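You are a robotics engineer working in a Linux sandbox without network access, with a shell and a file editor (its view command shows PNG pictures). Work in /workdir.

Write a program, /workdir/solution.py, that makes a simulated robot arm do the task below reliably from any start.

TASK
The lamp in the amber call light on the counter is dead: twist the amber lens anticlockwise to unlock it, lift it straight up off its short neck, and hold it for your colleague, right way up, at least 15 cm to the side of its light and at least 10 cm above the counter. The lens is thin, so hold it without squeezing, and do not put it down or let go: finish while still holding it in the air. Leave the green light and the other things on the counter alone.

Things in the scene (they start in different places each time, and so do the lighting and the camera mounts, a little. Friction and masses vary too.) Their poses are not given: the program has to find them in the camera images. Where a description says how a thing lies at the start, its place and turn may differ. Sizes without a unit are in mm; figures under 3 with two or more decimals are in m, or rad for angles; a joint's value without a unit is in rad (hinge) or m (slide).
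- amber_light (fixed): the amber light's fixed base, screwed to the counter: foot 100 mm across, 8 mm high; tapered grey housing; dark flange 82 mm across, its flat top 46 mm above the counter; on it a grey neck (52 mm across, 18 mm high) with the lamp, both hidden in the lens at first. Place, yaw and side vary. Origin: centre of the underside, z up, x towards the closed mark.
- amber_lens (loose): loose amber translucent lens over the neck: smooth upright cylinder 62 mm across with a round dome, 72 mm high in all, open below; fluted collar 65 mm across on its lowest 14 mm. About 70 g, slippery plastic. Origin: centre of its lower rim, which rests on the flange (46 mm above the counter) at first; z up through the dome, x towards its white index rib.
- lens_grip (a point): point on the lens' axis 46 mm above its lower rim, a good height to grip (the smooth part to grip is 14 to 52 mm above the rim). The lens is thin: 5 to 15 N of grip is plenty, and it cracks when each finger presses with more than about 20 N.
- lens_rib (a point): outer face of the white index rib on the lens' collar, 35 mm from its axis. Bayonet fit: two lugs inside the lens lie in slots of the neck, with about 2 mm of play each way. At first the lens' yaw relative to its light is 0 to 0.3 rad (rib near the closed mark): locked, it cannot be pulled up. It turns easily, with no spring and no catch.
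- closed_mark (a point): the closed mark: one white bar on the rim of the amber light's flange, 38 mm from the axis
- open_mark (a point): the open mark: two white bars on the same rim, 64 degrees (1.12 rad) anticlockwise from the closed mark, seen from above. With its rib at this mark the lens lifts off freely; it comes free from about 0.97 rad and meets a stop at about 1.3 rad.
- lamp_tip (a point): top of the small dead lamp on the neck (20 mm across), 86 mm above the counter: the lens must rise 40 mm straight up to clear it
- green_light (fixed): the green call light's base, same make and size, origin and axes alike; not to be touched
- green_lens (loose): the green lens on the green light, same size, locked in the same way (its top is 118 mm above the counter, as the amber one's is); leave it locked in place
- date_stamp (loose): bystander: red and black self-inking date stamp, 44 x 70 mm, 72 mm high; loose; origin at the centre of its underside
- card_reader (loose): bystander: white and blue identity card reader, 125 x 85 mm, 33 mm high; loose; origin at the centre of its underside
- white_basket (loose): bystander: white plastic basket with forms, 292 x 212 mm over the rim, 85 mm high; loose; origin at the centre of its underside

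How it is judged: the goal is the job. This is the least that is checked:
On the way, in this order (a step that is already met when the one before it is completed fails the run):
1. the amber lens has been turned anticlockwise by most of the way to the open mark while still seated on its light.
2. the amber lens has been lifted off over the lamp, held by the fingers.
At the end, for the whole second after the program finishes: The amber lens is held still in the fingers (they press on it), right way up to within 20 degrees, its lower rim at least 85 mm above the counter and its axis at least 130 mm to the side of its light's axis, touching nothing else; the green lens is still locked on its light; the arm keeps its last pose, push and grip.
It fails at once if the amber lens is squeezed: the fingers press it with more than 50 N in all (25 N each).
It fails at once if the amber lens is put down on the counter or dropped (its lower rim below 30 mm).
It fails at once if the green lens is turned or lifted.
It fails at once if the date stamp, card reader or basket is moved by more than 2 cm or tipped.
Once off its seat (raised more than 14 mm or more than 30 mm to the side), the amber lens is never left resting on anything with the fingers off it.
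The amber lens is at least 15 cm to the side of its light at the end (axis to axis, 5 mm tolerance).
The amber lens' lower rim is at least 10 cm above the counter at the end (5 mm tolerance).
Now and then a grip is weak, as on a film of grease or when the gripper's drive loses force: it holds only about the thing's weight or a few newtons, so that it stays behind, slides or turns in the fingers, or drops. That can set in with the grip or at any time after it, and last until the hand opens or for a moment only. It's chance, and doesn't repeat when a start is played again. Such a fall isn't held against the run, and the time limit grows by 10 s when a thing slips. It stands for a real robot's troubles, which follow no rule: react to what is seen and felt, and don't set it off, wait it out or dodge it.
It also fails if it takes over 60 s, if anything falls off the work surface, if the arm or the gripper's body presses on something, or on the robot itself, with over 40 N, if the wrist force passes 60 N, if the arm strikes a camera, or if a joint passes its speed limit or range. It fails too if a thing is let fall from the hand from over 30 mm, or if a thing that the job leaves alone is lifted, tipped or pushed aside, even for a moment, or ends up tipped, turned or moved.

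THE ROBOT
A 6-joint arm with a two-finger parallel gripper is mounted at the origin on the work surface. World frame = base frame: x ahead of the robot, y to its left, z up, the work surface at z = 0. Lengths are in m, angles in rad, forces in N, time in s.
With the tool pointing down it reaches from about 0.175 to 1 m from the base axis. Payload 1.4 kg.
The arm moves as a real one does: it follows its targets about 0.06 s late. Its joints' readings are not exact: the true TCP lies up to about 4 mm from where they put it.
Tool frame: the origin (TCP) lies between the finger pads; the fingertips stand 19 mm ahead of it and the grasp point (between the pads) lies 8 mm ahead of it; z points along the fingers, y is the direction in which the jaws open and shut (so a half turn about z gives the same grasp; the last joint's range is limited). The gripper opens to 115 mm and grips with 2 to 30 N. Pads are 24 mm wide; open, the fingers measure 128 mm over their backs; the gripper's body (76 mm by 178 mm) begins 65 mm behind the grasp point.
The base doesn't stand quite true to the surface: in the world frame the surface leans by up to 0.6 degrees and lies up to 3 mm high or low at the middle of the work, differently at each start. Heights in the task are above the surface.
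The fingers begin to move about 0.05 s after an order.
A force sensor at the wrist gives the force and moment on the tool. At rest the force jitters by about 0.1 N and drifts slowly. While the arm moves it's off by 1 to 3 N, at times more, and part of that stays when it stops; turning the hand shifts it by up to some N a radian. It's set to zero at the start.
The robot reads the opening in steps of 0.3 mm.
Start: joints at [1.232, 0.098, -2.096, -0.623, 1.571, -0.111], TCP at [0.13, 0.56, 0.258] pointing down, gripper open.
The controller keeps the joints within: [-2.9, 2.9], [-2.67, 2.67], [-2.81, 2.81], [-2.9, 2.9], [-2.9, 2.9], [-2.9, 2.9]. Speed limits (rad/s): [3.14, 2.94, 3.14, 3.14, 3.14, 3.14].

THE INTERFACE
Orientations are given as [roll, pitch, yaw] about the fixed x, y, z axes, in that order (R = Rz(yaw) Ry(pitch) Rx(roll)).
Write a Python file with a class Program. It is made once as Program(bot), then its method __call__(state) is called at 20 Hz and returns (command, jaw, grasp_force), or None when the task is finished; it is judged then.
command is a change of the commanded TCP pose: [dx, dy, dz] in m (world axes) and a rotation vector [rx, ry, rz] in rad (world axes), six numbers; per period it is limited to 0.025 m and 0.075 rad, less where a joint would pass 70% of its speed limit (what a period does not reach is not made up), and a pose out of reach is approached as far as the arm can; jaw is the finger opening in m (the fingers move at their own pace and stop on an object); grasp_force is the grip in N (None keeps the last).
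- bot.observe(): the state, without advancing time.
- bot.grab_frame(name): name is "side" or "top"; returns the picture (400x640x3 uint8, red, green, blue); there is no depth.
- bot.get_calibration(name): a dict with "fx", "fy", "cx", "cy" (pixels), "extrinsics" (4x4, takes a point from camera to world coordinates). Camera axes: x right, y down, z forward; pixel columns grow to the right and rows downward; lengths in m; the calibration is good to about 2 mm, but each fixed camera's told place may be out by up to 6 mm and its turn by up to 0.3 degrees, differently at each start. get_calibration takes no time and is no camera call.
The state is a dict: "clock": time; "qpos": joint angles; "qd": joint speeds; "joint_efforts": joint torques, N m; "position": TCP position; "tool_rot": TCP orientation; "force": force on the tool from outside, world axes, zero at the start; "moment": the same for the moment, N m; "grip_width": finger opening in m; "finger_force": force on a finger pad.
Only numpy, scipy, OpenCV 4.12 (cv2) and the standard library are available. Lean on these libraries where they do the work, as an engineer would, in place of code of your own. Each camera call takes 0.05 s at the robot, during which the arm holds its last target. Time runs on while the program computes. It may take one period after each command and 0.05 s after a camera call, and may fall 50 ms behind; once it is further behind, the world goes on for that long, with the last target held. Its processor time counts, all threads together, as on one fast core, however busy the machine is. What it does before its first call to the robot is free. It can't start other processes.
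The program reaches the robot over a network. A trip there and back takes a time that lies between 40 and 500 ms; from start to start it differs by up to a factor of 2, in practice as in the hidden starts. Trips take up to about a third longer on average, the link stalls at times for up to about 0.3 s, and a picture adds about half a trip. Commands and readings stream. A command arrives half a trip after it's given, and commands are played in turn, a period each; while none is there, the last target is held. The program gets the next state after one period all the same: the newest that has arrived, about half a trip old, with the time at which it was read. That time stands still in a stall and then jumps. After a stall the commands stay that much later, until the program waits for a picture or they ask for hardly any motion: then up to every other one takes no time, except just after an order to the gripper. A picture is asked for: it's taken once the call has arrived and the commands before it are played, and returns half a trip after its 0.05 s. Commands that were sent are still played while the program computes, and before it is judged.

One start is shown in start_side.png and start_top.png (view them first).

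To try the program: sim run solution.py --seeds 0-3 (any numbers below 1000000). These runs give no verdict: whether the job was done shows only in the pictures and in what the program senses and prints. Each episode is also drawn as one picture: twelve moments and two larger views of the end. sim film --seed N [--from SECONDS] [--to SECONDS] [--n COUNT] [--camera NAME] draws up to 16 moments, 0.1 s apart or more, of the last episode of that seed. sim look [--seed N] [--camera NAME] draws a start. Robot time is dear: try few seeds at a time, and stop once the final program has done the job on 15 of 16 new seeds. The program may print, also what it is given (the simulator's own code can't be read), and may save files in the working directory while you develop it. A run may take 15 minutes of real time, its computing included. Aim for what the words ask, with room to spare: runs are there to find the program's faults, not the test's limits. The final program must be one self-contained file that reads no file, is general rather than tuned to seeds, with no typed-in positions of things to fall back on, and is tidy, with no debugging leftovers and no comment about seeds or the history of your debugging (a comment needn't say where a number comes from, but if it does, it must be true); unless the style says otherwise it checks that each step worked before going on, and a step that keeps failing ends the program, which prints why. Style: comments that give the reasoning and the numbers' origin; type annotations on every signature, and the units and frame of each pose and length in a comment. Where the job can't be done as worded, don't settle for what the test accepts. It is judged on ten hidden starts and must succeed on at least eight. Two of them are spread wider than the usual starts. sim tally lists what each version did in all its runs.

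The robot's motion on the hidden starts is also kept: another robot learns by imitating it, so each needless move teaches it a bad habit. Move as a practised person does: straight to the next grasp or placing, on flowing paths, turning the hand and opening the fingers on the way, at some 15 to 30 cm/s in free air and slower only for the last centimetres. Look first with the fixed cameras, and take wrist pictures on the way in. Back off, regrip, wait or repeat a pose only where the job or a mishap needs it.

View /workdir/start_side.png

View /workdir/start_top.png

```bash
cd /workdir; ls -la; sim --help; sim run --help; sim look --help; sim film --help; nproc; python3 -V
```

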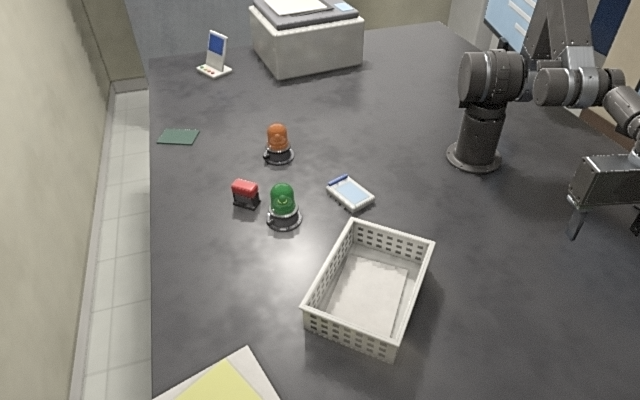

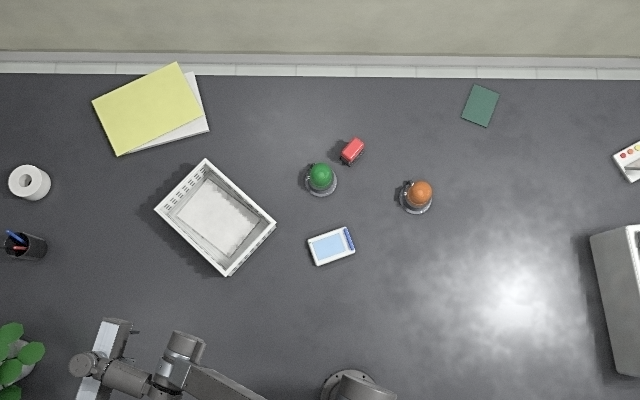

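```text
total 664
drwxr-xr-x  3 agent agent   4096 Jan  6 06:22 .
drwxr-xr-x 23 root  root    4096 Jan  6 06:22 ..
drwxr-xr-x  2 agent agent   4096 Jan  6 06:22 pics
-rw-r--r--  1 agent agent 336510 Jan  1  1970 start_side.png
-rw-r--r--  1 agent agent 323954 Jan  1  1970 start_top.png
usage: sim [-h] {run,look,film,tally} ...

positional arguments:
  {run,look,film,tally}

options:
  -h, --help            show this help message and exit
usage: sim run [-h] [--seeds SEEDS] [--film] program

positional arguments:
  program

options:
  -h, --help     show this help message and exit
  --seeds SEEDS
  --film
usage: sim look [-h] [--seed SEED] [--camera CAMERA]

options:
  -h, --help       show this help message and exit
  --seed SEED
  --camera CAMERA
usage: sim film [-h] [--seed SEED] [--from START] [--to STOP] [--n N]
                [--camera CAMERA]

options:
  -h, --help       show this help message and exit
  --seed SEED
  --from START
  --to STOP
  --n N
  --camera CAMERA
4
Python 3.13.15
```

```bash
cd /workdir; for s in 0 1 2 3 4 5 6 7 8 9 10 11; do sim look --seed $s; done; ls pics; python3 -c "import cv2,scipy,numpy;print(cv2.__version__,scipy.__version__,numpy.__version__)"; sim tally
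```

```text
picture: /workdir/pics/look_1.png
picture: /workdir/pics/look_2.png
picture: /workdir/pics/look_3.png
picture: /workdir/pics/look_4.png
picture: /workdir/pics/look_5.png
picture: /workdir/pics/look_6.png
picture: /workdir/pics/look_7.png
picture: /workdir/pics/look_8.png
picture: /workdir/pics/look_9.png
picture: /workdir/pics/look_10.png
picture: /workdir/pics/look_11.png
picture: /workdir/pics/look_12.png
look_1.png
look_10.png
look_11.png
look_12.png
look_2.png
look_3.png
look_4.png
look_5.png
look_6.png
look_7.png
look_8.png
look_9.png
4.12.0 1.16.1 2.3.5
no runs yet
```

```bash
cd /workdir; python3 -c "
import cv2,numpy as np
ims=[cv2.imread(f'pics/look_{i}.png') for i in range(1,13)]
print(ims[0].shape)
for k in range(3):
  cv2.imwrite(f'm{k}.png',np.vstack(ims[4*k:4*k+4]))
"
```

View /workdir/m0.png

```text
(400, 640, 3)
```

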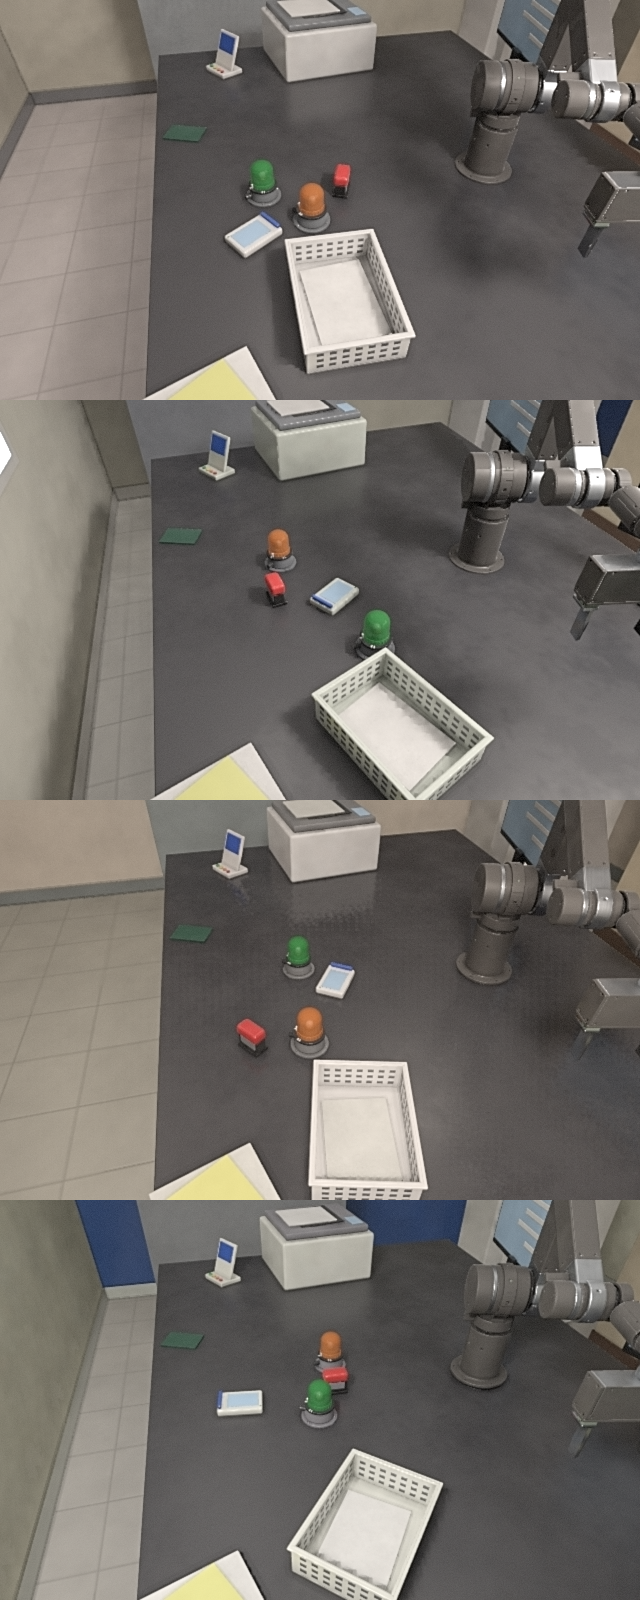

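```bash
cd /workdir; mkdir -p data; cat > probe.py <<'E'
import numpy as np, pickle, time, os
class Program:
    def __init__(s,bot):
        s.bot=bot
        d={}
        print(bot.observe())
        for n in ('top','side'):
            d[n]=bot.grab_frame(n); d[n+'_cal']=bot.get_calibration(n)
            print(bot.observe()['clock'])
        print(d['top_cal'],d['side_cal'])
        k=len(os.listdir('/workdir/data'))
        pickle.dump(d,open(f'/workdir/data/d{time.time_ns()}.pkl','wb'))
    def __call__(s,st):
        return None
E
sim run probe.py --seeds 0-1; ls data pics
```

```bash
cd /workdir; for s in 0 1 2 3 4 5 6 7 8 9 10 11; do sim look --seed $s --camera top; done | tail -1;  python3 -c "
import cv2,numpy as np,glob
fs=sorted(glob.glob('pics/look_*.png'),key=lambda f:int(f.split('_')[1][:-4]))[-12:]
ims=[cv2.imread(f) for f in fs]
cv2.imwrite('m0.png',np.vstack([np.hstack(ims[3*k:3*k+3]) for k in range(4)]))
ims=[cv2.imread(f'pics/look_{i}.png') for i in range(1,13)]
cv2.imwrite('m1.png',np.vstack([np.hstack(ims[3*k:3*k+3]) for k in range(4)]))
"
```

View /workdir/m0.png

```text
seed 0: ran (1.9 s)
  peaks (forces smoothed over 0.04 s; joint_speed as a share of its limit): {'wrist_N': 0.02, 'joint_speed': 0.0}
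  printed:
    {'clock': 0.0, 'qpos': array([ 1.23157887,  0.09790563, -2.09711103, -0.6224277 ,  1.57080204,
           -0.11145559]), 'qd': array([ 1.97772532e-03, -1.03457242e-03, -3.67447720e-03, -2.17500017e-03,
           -3.13732160e-03,  2.27236031e-05]), 'joint_efforts': array([ 5.36865926e-03, -2.12044672e+01,  1.40502420e+01, -2.28572211e+00,
           -6.13622318e-03,  6.40942051e-03]), 'position': array([0.12963191, 0.55947832, 0.25671063]), 'tool_rot': array([-3.14138759e+00,  1.78087499e-03,  1.34303465e+00]), 'force': array([0., 0., 0.]), 'moment': array([-4.26964389e-05, -6.00752536e-04,  3.63401457e-04]), 'finger_force': 0.0, 'grip_width': 0.11520399999999999}
    0.1917
    0.525
    {'fx': 509.0181229703686, 'fy': 509.0181229703686, 'cx': 317.4006835559584, 'cy': 200.4979917165498, 'extrinsics': array([[-0.02039728, -0.97503334,  0.22111972,  0.23348552],
           [-0.99976128,  0.02162386,  0.0031276 ,  0.09273516],
           [-0.00783097, -0.22100314, -0.97524166,  1.54084145],
           [ 0.        ,  0.        ,  0.        ,  1.        ]])} {'fx': 438.3015597337394, 'fy': 438.3015597337394, 'cx': 316.3503544675878, 'cy': 193.7008671616756, 'extrinsics': array([[-0.96732202,  0.1495672 , -0.20473826,  0.79907076],
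           [ 0.25287622,  0.62796633, -0.73601081,  0.93874974],
           [ 0.01848566, -0.7637329 , -0.64526765,  0.81930664],
           [ 0.        ,  0.        ,  0.        ,  1.        ]])}
seed 1: ran (1.78 s)
  peaks (forces smoothed over 0.04 s; joint_speed as a share of its limit): {'wrist_N': 0.03, 'joint_speed': 0.0}
  printed:
    {'clock': 0.0, 'qpos': array([ 1.23160966,  0.097932  , -2.09572251, -0.62243575,  1.5708111 ,
           -0.11138695]), 'qd': array([-0.00066973,  0.00108325, -0.00250164, -0.00072384,  0.00412341,
            0.00287055]), 'joint_efforts': array([-1.46373359e-01, -2.10112807e+01,  1.52635568e+01, -2.29101972e+00,
            7.43246483e-03,  1.49241494e-02]), 'position': array([0.12982233, 0.56007608, 0.25743087]), 'tool_rot': array([-3.14153102e+00,  4.18172866e-04,  1.34299662e+00]), 'force': array([0., 0., 0.]), 'moment': array([0.00696306, 0.00464177, 0.00262376]), 'finger_force': 0.0, 'grip_width': 0.11520399999999999}
    0.1667
    0.4167
    {'fx': 509.0181229703686, 'fy': 509.0181229703686, 'cx': 317.4006835559584, 'cy': 200.4979917165498, 'extrinsics': array([[-3.46060909e-02, -9.75152415e-01,  2.18815414e-01,
             2.28639828e-01],
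           [-9.99360687e-01,  3.57323424e-02,  1.19056172e-03,
             1.12739426e-01],
           [-8.97976646e-03, -2.18634322e-01, -9.75765544e-01,
             1.56187806e+00],
           [ 0.00000000e+00,  0.00000000e+00,  0.00000000e+00,
             1.00000000e+00]])} {'fx': 438.3015597337394, 'fy': 438.3015597337394, 'cx': 316.3503544675878, 'cy': 193.7008671616756, 'extrinsics': array([[-0.95883041,  0.18969598, -0.21132838,  0.80533095],
           [ 0.28383344,  0.61631327, -0.73457235,  0.95807866],
           [-0.00910093, -0.76431236, -0.64478197,  0.82383441],
           [ 0.        ,  0.        ,  0.        ,  1.        ]])}
2 run
data:
d1799216625520763573.pkl
d1799216625590524555.pkl

pics:
look_1.png
look_10.png
look_11.png
look_12.png
look_2.png
look_3.png
look_4.png
look_5.png
look_6.png
look_7.png
look_8.png
look_9.png
```

```text
picture: /workdir/pics/look_24.png
```

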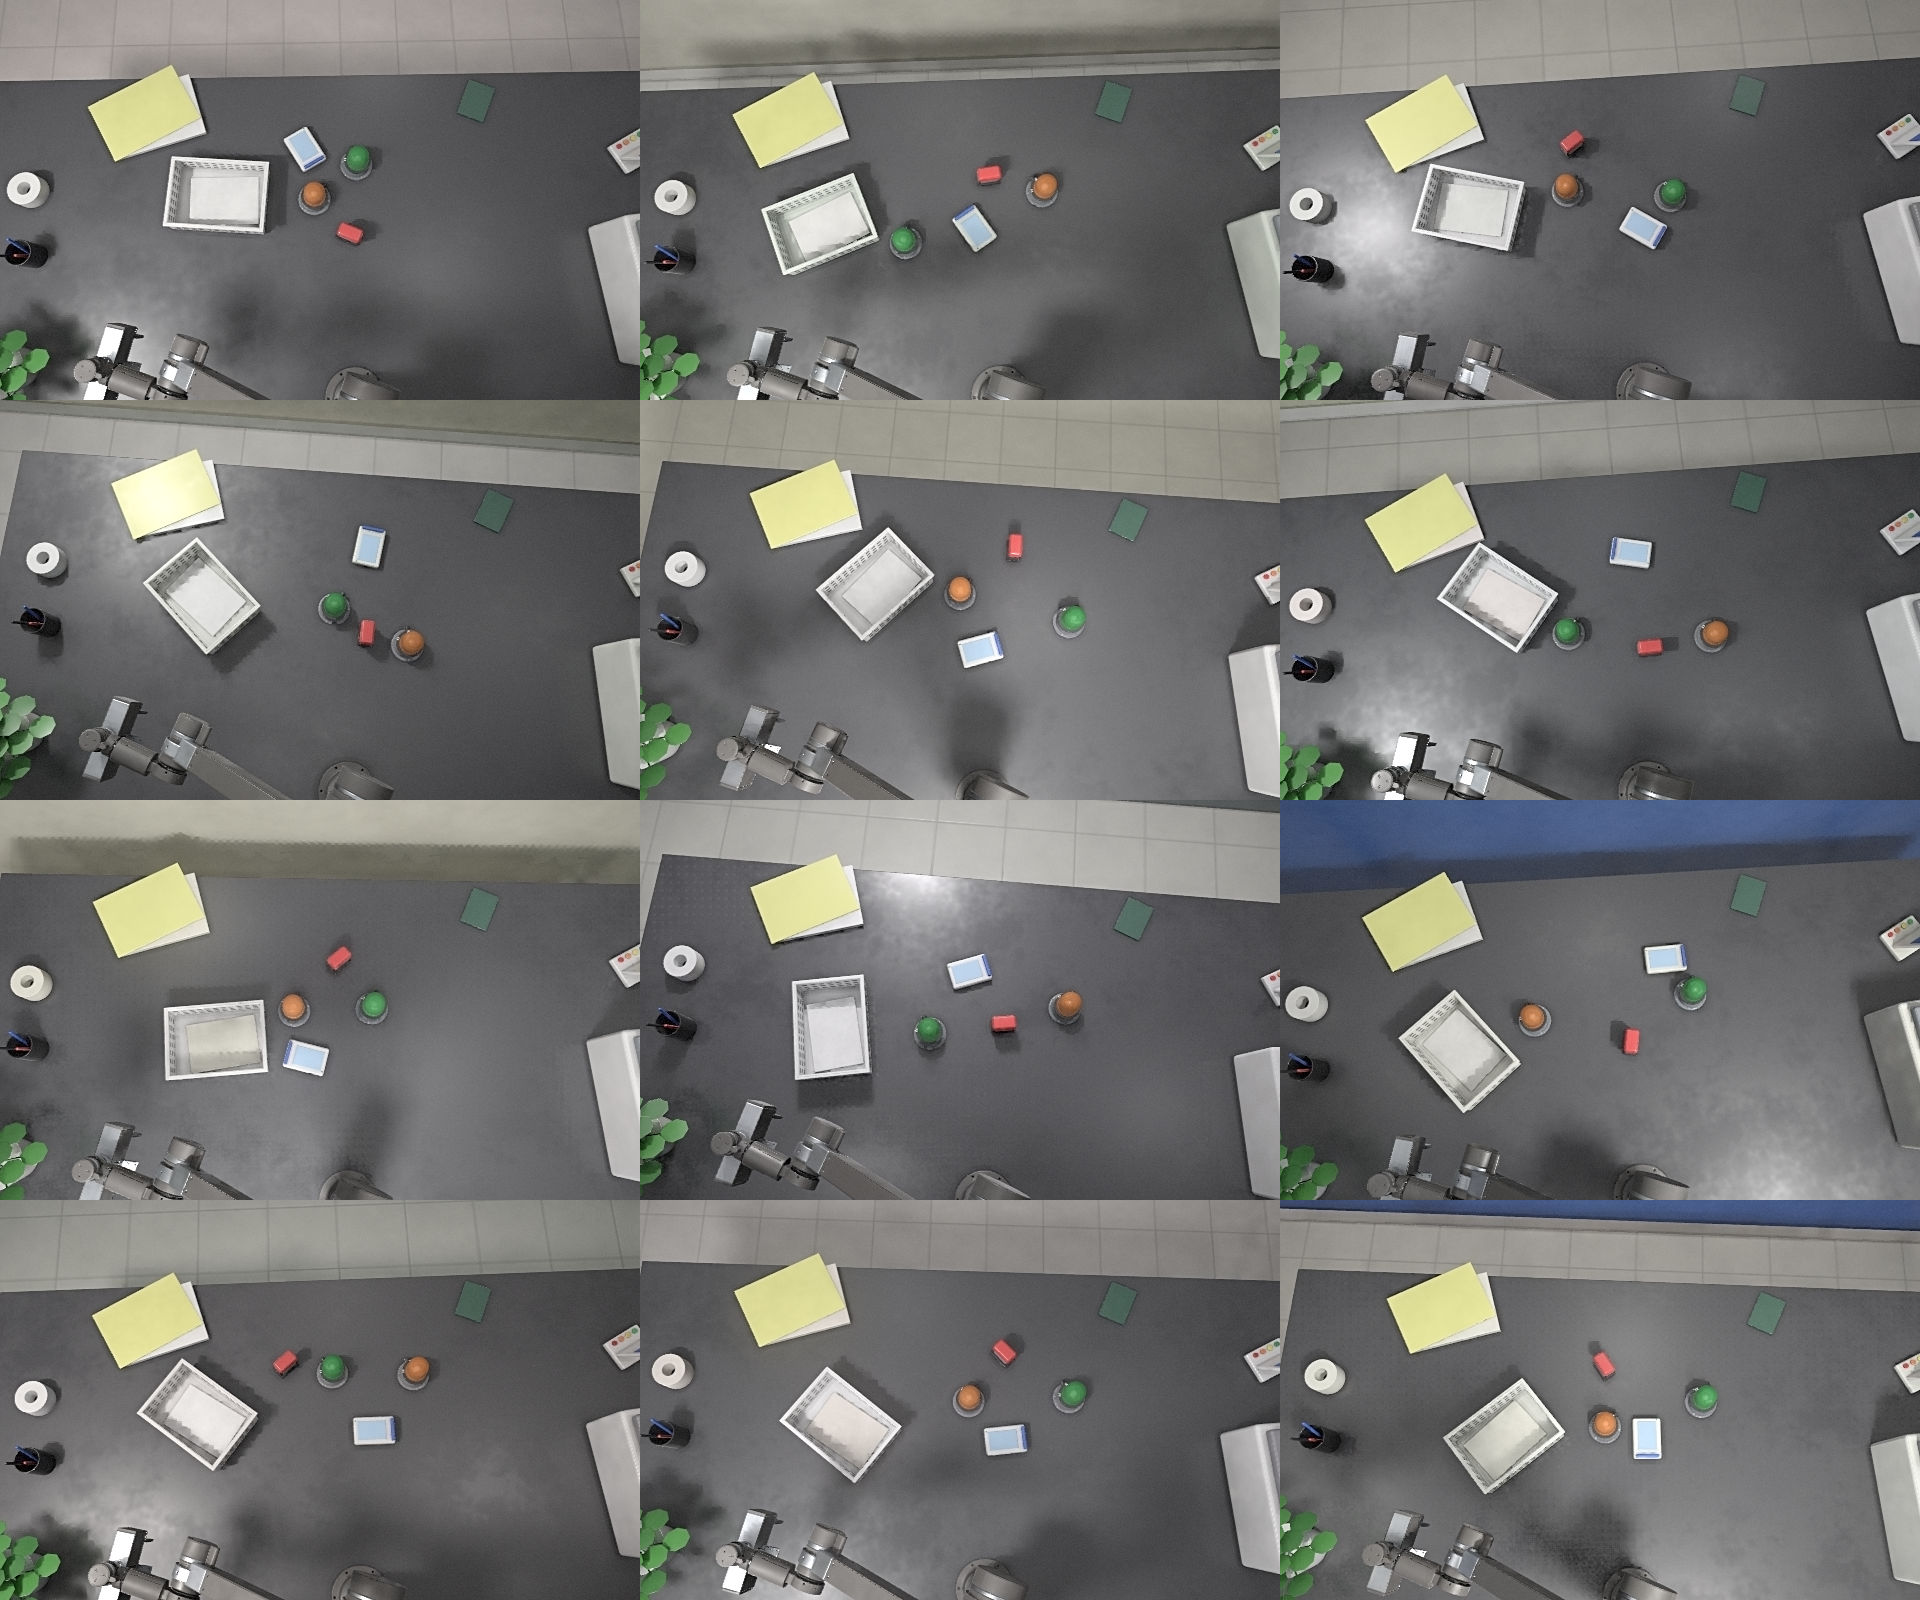

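```bash
cd /workdir; cat > zoom.py <<'E'
import cv2,numpy as np
rows=[]
for base in (1,13):
  t=[]
  for i in range(base,base+12):
    im=cv2.imread(f'pics/look_{i}.png'); h=cv2.cvtColor(im,cv2.COLOR_BGR2HSV)
    m=cv2.inRange(h,(6,120,70),(22,255,255))
    n,l,st,c=cv2.connectedComponentsWithStats(m); k=1+np.argmax(st[1:,4]); x,y=c[k].astype(int)
    if base==1:y+=8
    t.append(cv2.resize(im[y-30:y+30,x-26:x+26],None,fx=6,fy=6,interpolation=cv2.INTER_CUBIC))
  rows+= [np.hstack(t[:6]),np.hstack(t[6:])]
cv2.imwrite('m0.png',np.vstack(rows))
E
python3 zoom.py
```

View /workdir/m0.png

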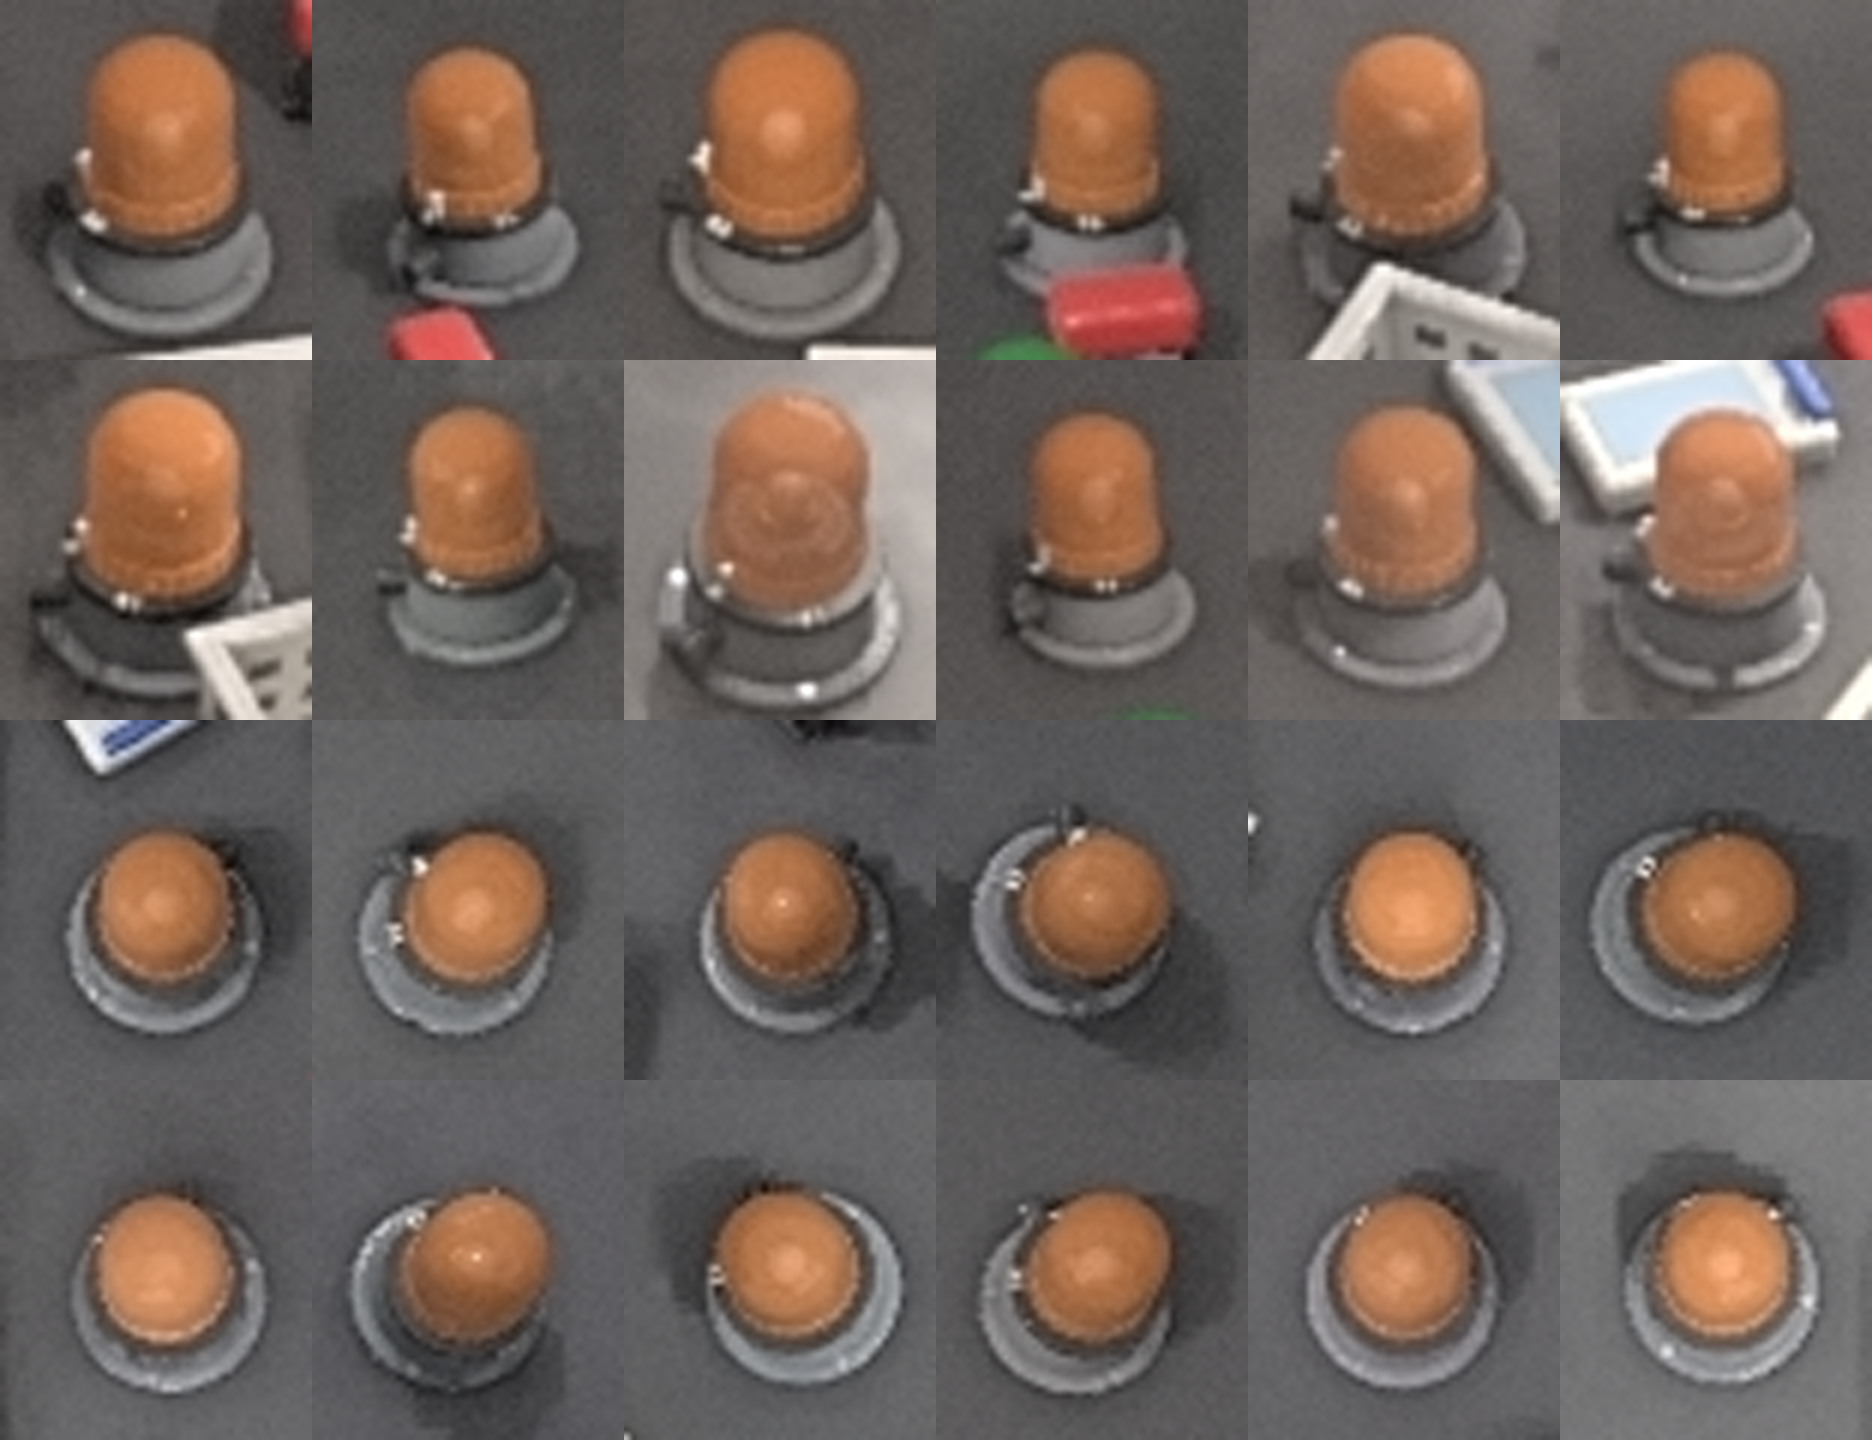

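```bash
cd /workdir; cat > vis.py <<'E'
import cv2, numpy as np
from scipy.optimize import least_squares
def project(cal,p):
    T=np.asarray(cal['extrinsics']); c=(p-T[:3,3])@T[:3,:3]
    return np.stack([cal['fx']*c[...,0]/c[...,2]+cal['cx'],cal['fy']*c[...,1]/c[...,2]+cal['cy']],-1)
def back(cal,px,z):
    T=np.asarray(cal['extrinsics']); d=T[:3,:3]@np.array([(px[0]-cal['cx'])/cal['fx'],(px[1]-cal['cy'])/cal['fy'],1])
    return T[:3,3]+d*(z-T[2,3])/d[2]
A=np.linspace(0,2*np.pi,32,endpoint=False); U=np.stack([np.cos(A),np.sin(A)],1)
prof=[(.0325,0),(.0325,.014)]+[(.031*np.cos(t),.052+.020*np.sin(t)) for t in np.linspace(0,np.pi/2,7)]
M=np.vstack([np.c_[r*U,np.full(32,z)] for r,z in prof])
def outline(im):
    h=cv2.cvtColor(im,cv2.COLOR_RGB2HSV); m=cv2.inRange(h,(6,90,60),(21,255,255))
    n,l,st,c=cv2.connectedComponentsWithStats(m); k=1+np.argmax(st[1:,4])
    x,y,w,hh=st[k,:4]; x-=4;y-=4;w+=8;hh+=8
    f=im[y:y+hh,x:x+w].astype(np.float32); s=np.minimum(f[...,0]-f[...,1],f[...,1]-f[...,2])
    own=l[y:y+hh,x:x+w]==k
    lev=np.median(s[own])/2
    s=s*cv2.dilate(own.astype(np.uint8),np.ones((5,5)))
    big=cv2.resize(s,None,fx=4,fy=4,interpolation=cv2.INTER_LINEAR)>lev
    cs,_=cv2.findContours(big.astype(np.uint8),cv2.RETR_EXTERNAL,cv2.CHAIN_APPROX_NONE)
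    p=max(cs,key=cv2.contourArea)[:,0]
    return (p+.5)/4-.5+[x,y]
def fit(views,freez=False):
    sup=[(o@U.T).max(0) for o,c in views]
    p0=back(views[0][1],views[0][0].mean(0),.085)
    def res(v):
        p=np.array([v[0],v[1],v[2] if freez else .046])
        return np.concatenate([(project(c,M+p)@U.T).max(0)-s for s,(o,c) in zip(sup,views)])
    r=least_squares(res,[p0[0],p0[1],.046][:3 if freez else 2],x_scale=.003,loss='soft_l1' if len(views)==1 else 'linear',f_scale=.5)
    return r.x,r.fun
if __name__=='__main__':
    import glob,pickle
    np.set_printoptions(precision=4,suppress=True,linewidth=200)
    for f in sorted(glob.glob('data/d*.pkl')):
        d=pickle.load(open(f,'rb')); v=[(outline(d[n]),d[n+'_cal']) for n in('top','side')]
        for vv in (v[:1],v[1:],v):
            x,r=fit(vv); print(x,r.mean(),r.std()); 
            if len(vv)==1: print(r.round(1))
        print(fit(v,True)[0])
E
python3 vis.py
cat > exp.py <<E
$(sed '/^if __name__/,$d' vis.py)
import pickle,time
class Program:
    def __init__(s,bot):
        s.bot=bot; s.d={}; s.log=[]; s.st=bot.observe(); s.p=s.st['position'].copy(); s.yaw=s.st['tool_rot'][2]; s.jaw=.115; s.F=5; s.g=s.run(); s.tag=''; s.pics=[]
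    def __call__(s,st):
        s.st=st
        c=next(s.g,None)
        s.log.append(dict(st,cmd=s.p.copy(),yaw=s.yaw,jaw=s.jaw,F=s.F,tag=s.tag))
        if c is None:
            s.d['log']=s.log; s.d['pics']=s.pics; pickle.dump(s.d,open(f'/workdir/data/d{time.time_ns()}.pkl','wb'))
        return c
    def step(s,p,yaw):
        c=np.r_[p-s.p,0,0,yaw-s.yaw]; s.p=p.copy(); s.yaw=yaw; return c,s.jaw,s.F
    def move(s,p,yaw,T):
        p0,y0=s.p.copy(),s.yaw; n=int(T*20)
        for i in range(1,n+1):
            u=.5-.5*np.cos(np.pi*i/n); yield s.step(p0+(p-p0)*u,y0+(yaw-y0)*u)
    def wait(s,T): yield from s.move(s.p,s.yaw,T)
    def pic(s): s.pics.append((s.tag,s.bot.grab_frame('side'),s.bot.grab_frame('top'),s.st))
    def run(s):
        d=s.d
        for n in ('top','side'): d[n]=s.bot.grab_frame(n); d[n+'_cal']=s.bot.get_calibration(n)
        xy,_=fit([(outline(d[n]),d[n+'_cal']) for n in('top','side')]); print(xy)
        s.tag='go'; s.jaw=.092
        yield from s.move(np.r_[xy,.17],np.pi/2,2.5)
        yield from s.move(np.r_[xy,.046+.038+.008],np.pi/2,1)
        s.tag='settle'; yield from s.wait(.7); s.pic(); f0=s.st['force'].copy(); m0=s.st['moment'].copy()
        s.tag='touch'; s.jaw=.04; s.F=4
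        yield from s.wait(1.5)
        f=s.st['force']-f0; e=max(0,(s.st['grip_width']-.062)/2)
        s.tag='centre'; yield from s.move(s.p+[np.sign(f[0])*(e+.002),0,0],s.yaw,.4); yield from s.wait(.6)
        s.tag='firm'; s.F=10; yield from s.wait(.6)
        s.tag='probe'; c=s.p.copy()
        yield from s.move(c+[.004,0,0],s.yaw,.8); yield from s.move(c-[.004,0,0],s.yaw,1.6); yield from s.move(c,s.yaw,.8)
        s.tag='turn'; yield from s.move(c,s.yaw+1.35,2.5); yield from s.wait(.5)
        s.tag='back'; yield from s.move(c,s.yaw-.12,.4); yield from s.wait(.5); s.pic()
        s.tag='lift'; yield from s.move(c+[0,0,.075],s.yaw,2); yield from s.wait(.5); s.pic()
E
cat > show.py <<'E'
import glob,pickle,sys,numpy as np
np.set_printoptions(precision=2,suppress=True,linewidth=220,floatmode='fixed',sign=' ')
f=sorted(glob.glob('data/d*.pkl'))[int(sys.argv[1])]; d=pickle.load(open(f,'rb'))
k=int(sys.argv[2]) if len(sys.argv)>2 else 1
for i,l in enumerate(d['log']):
    if i%k==0: print(i,l['tag'][:7],'%.2f'%l['clock'],'cmd',(l['cmd']*1e3).round(1),'%.2f'%l['yaw'],'pos',(l['position']*1e3).round(1),'%.2f'%l['tool_rot'][2],'F',l['force'],'M',l['moment']*100,'w %.1f ff %.1f'%(l['grip_width']*1e3,l['finger_force']))
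E
sim run exp.py --seeds 1; python3 show.py -1 2
```

```text
[ 0.5988 -0.1498] 0.3674417469274972 0.08915090887751821
[0.3 0.3 0.3 0.3 0.5 0.6 0.4 0.5 0.5 0.4 0.3 0.2 0.4 0.3 0.3 0.3 0.4 0.5 0.4 0.2 0.3 0.4 0.4 0.4 0.6 0.5 0.4 0.4 0.4 0.2 0.3 0.3]
[ 0.6021 -0.1616] 0.20111915896100285 0.326799456893845
[ 0.3  0.2  0.1  0.1  0.1 -0.1 -0.2 -0.3 -0.2  0.   0.4  1.1  1.   0.7  0.4  0.1 -0.   0.1  0.2  0.1  0.2  0.  -0.  -0.2 -0.1  0.1  0.1  0.3  0.5  0.5  0.5  0.4]
[ 0.601  -0.1529] 0.31586448470761763 1.0997372657238786
[ 0.6007 -0.1503  0.0518]
[0.5885 0.1086] 0.5198378120104863 0.19263817459735988
[0.3 0.7 0.7 0.8 0.9 0.9 0.8 0.6 0.5 0.5 0.4 0.3 0.4 0.3 0.4 0.3 0.4 0.5 0.5 0.6 0.6 0.7 0.7 0.6 0.7 0.6 0.6 0.4 0.5 0.2 0.2 0.2]
[0.5801 0.1074] 0.189376640913356 0.16079869736108898
[ 0.1  0.2  0.2  0.1  0.3  0.1  0.1 -0.1  0.1 -0.   0.1  0.2  0.5  0.3  0.3  0.2  0.5  0.1  0.2  0.3  0.2  0.2  0.  -0.1  0.1 -0.   0.1  0.3  0.3  0.5  0.5  0.4]
[0.5838 0.1086] 0.36266167823653256 1.0680409760220273
[0.5838 0.1101 0.05  ]
seed 1: stopped at 13.59 s: the force at the wrist passed 60 N (13.59 s)
  peaks (forces smoothed over 0.04 s; joint_speed as a share of its limit): {'wrist_N': 60.03, 'joint_speed': 0.43}
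  printed:
    [ 0.60100201 -0.15293293]
seed 1 drawn, picture: /workdir/pics/film_3_1.png
1 run
Traceback (most recent call last):
  File "/workdir/show.py", line 5, in <module>
    for i,l in enumerate(d['log']):
                         ~^^^^^^^
KeyError: 'log'
```

View /workdir/pics/film_3_1.png

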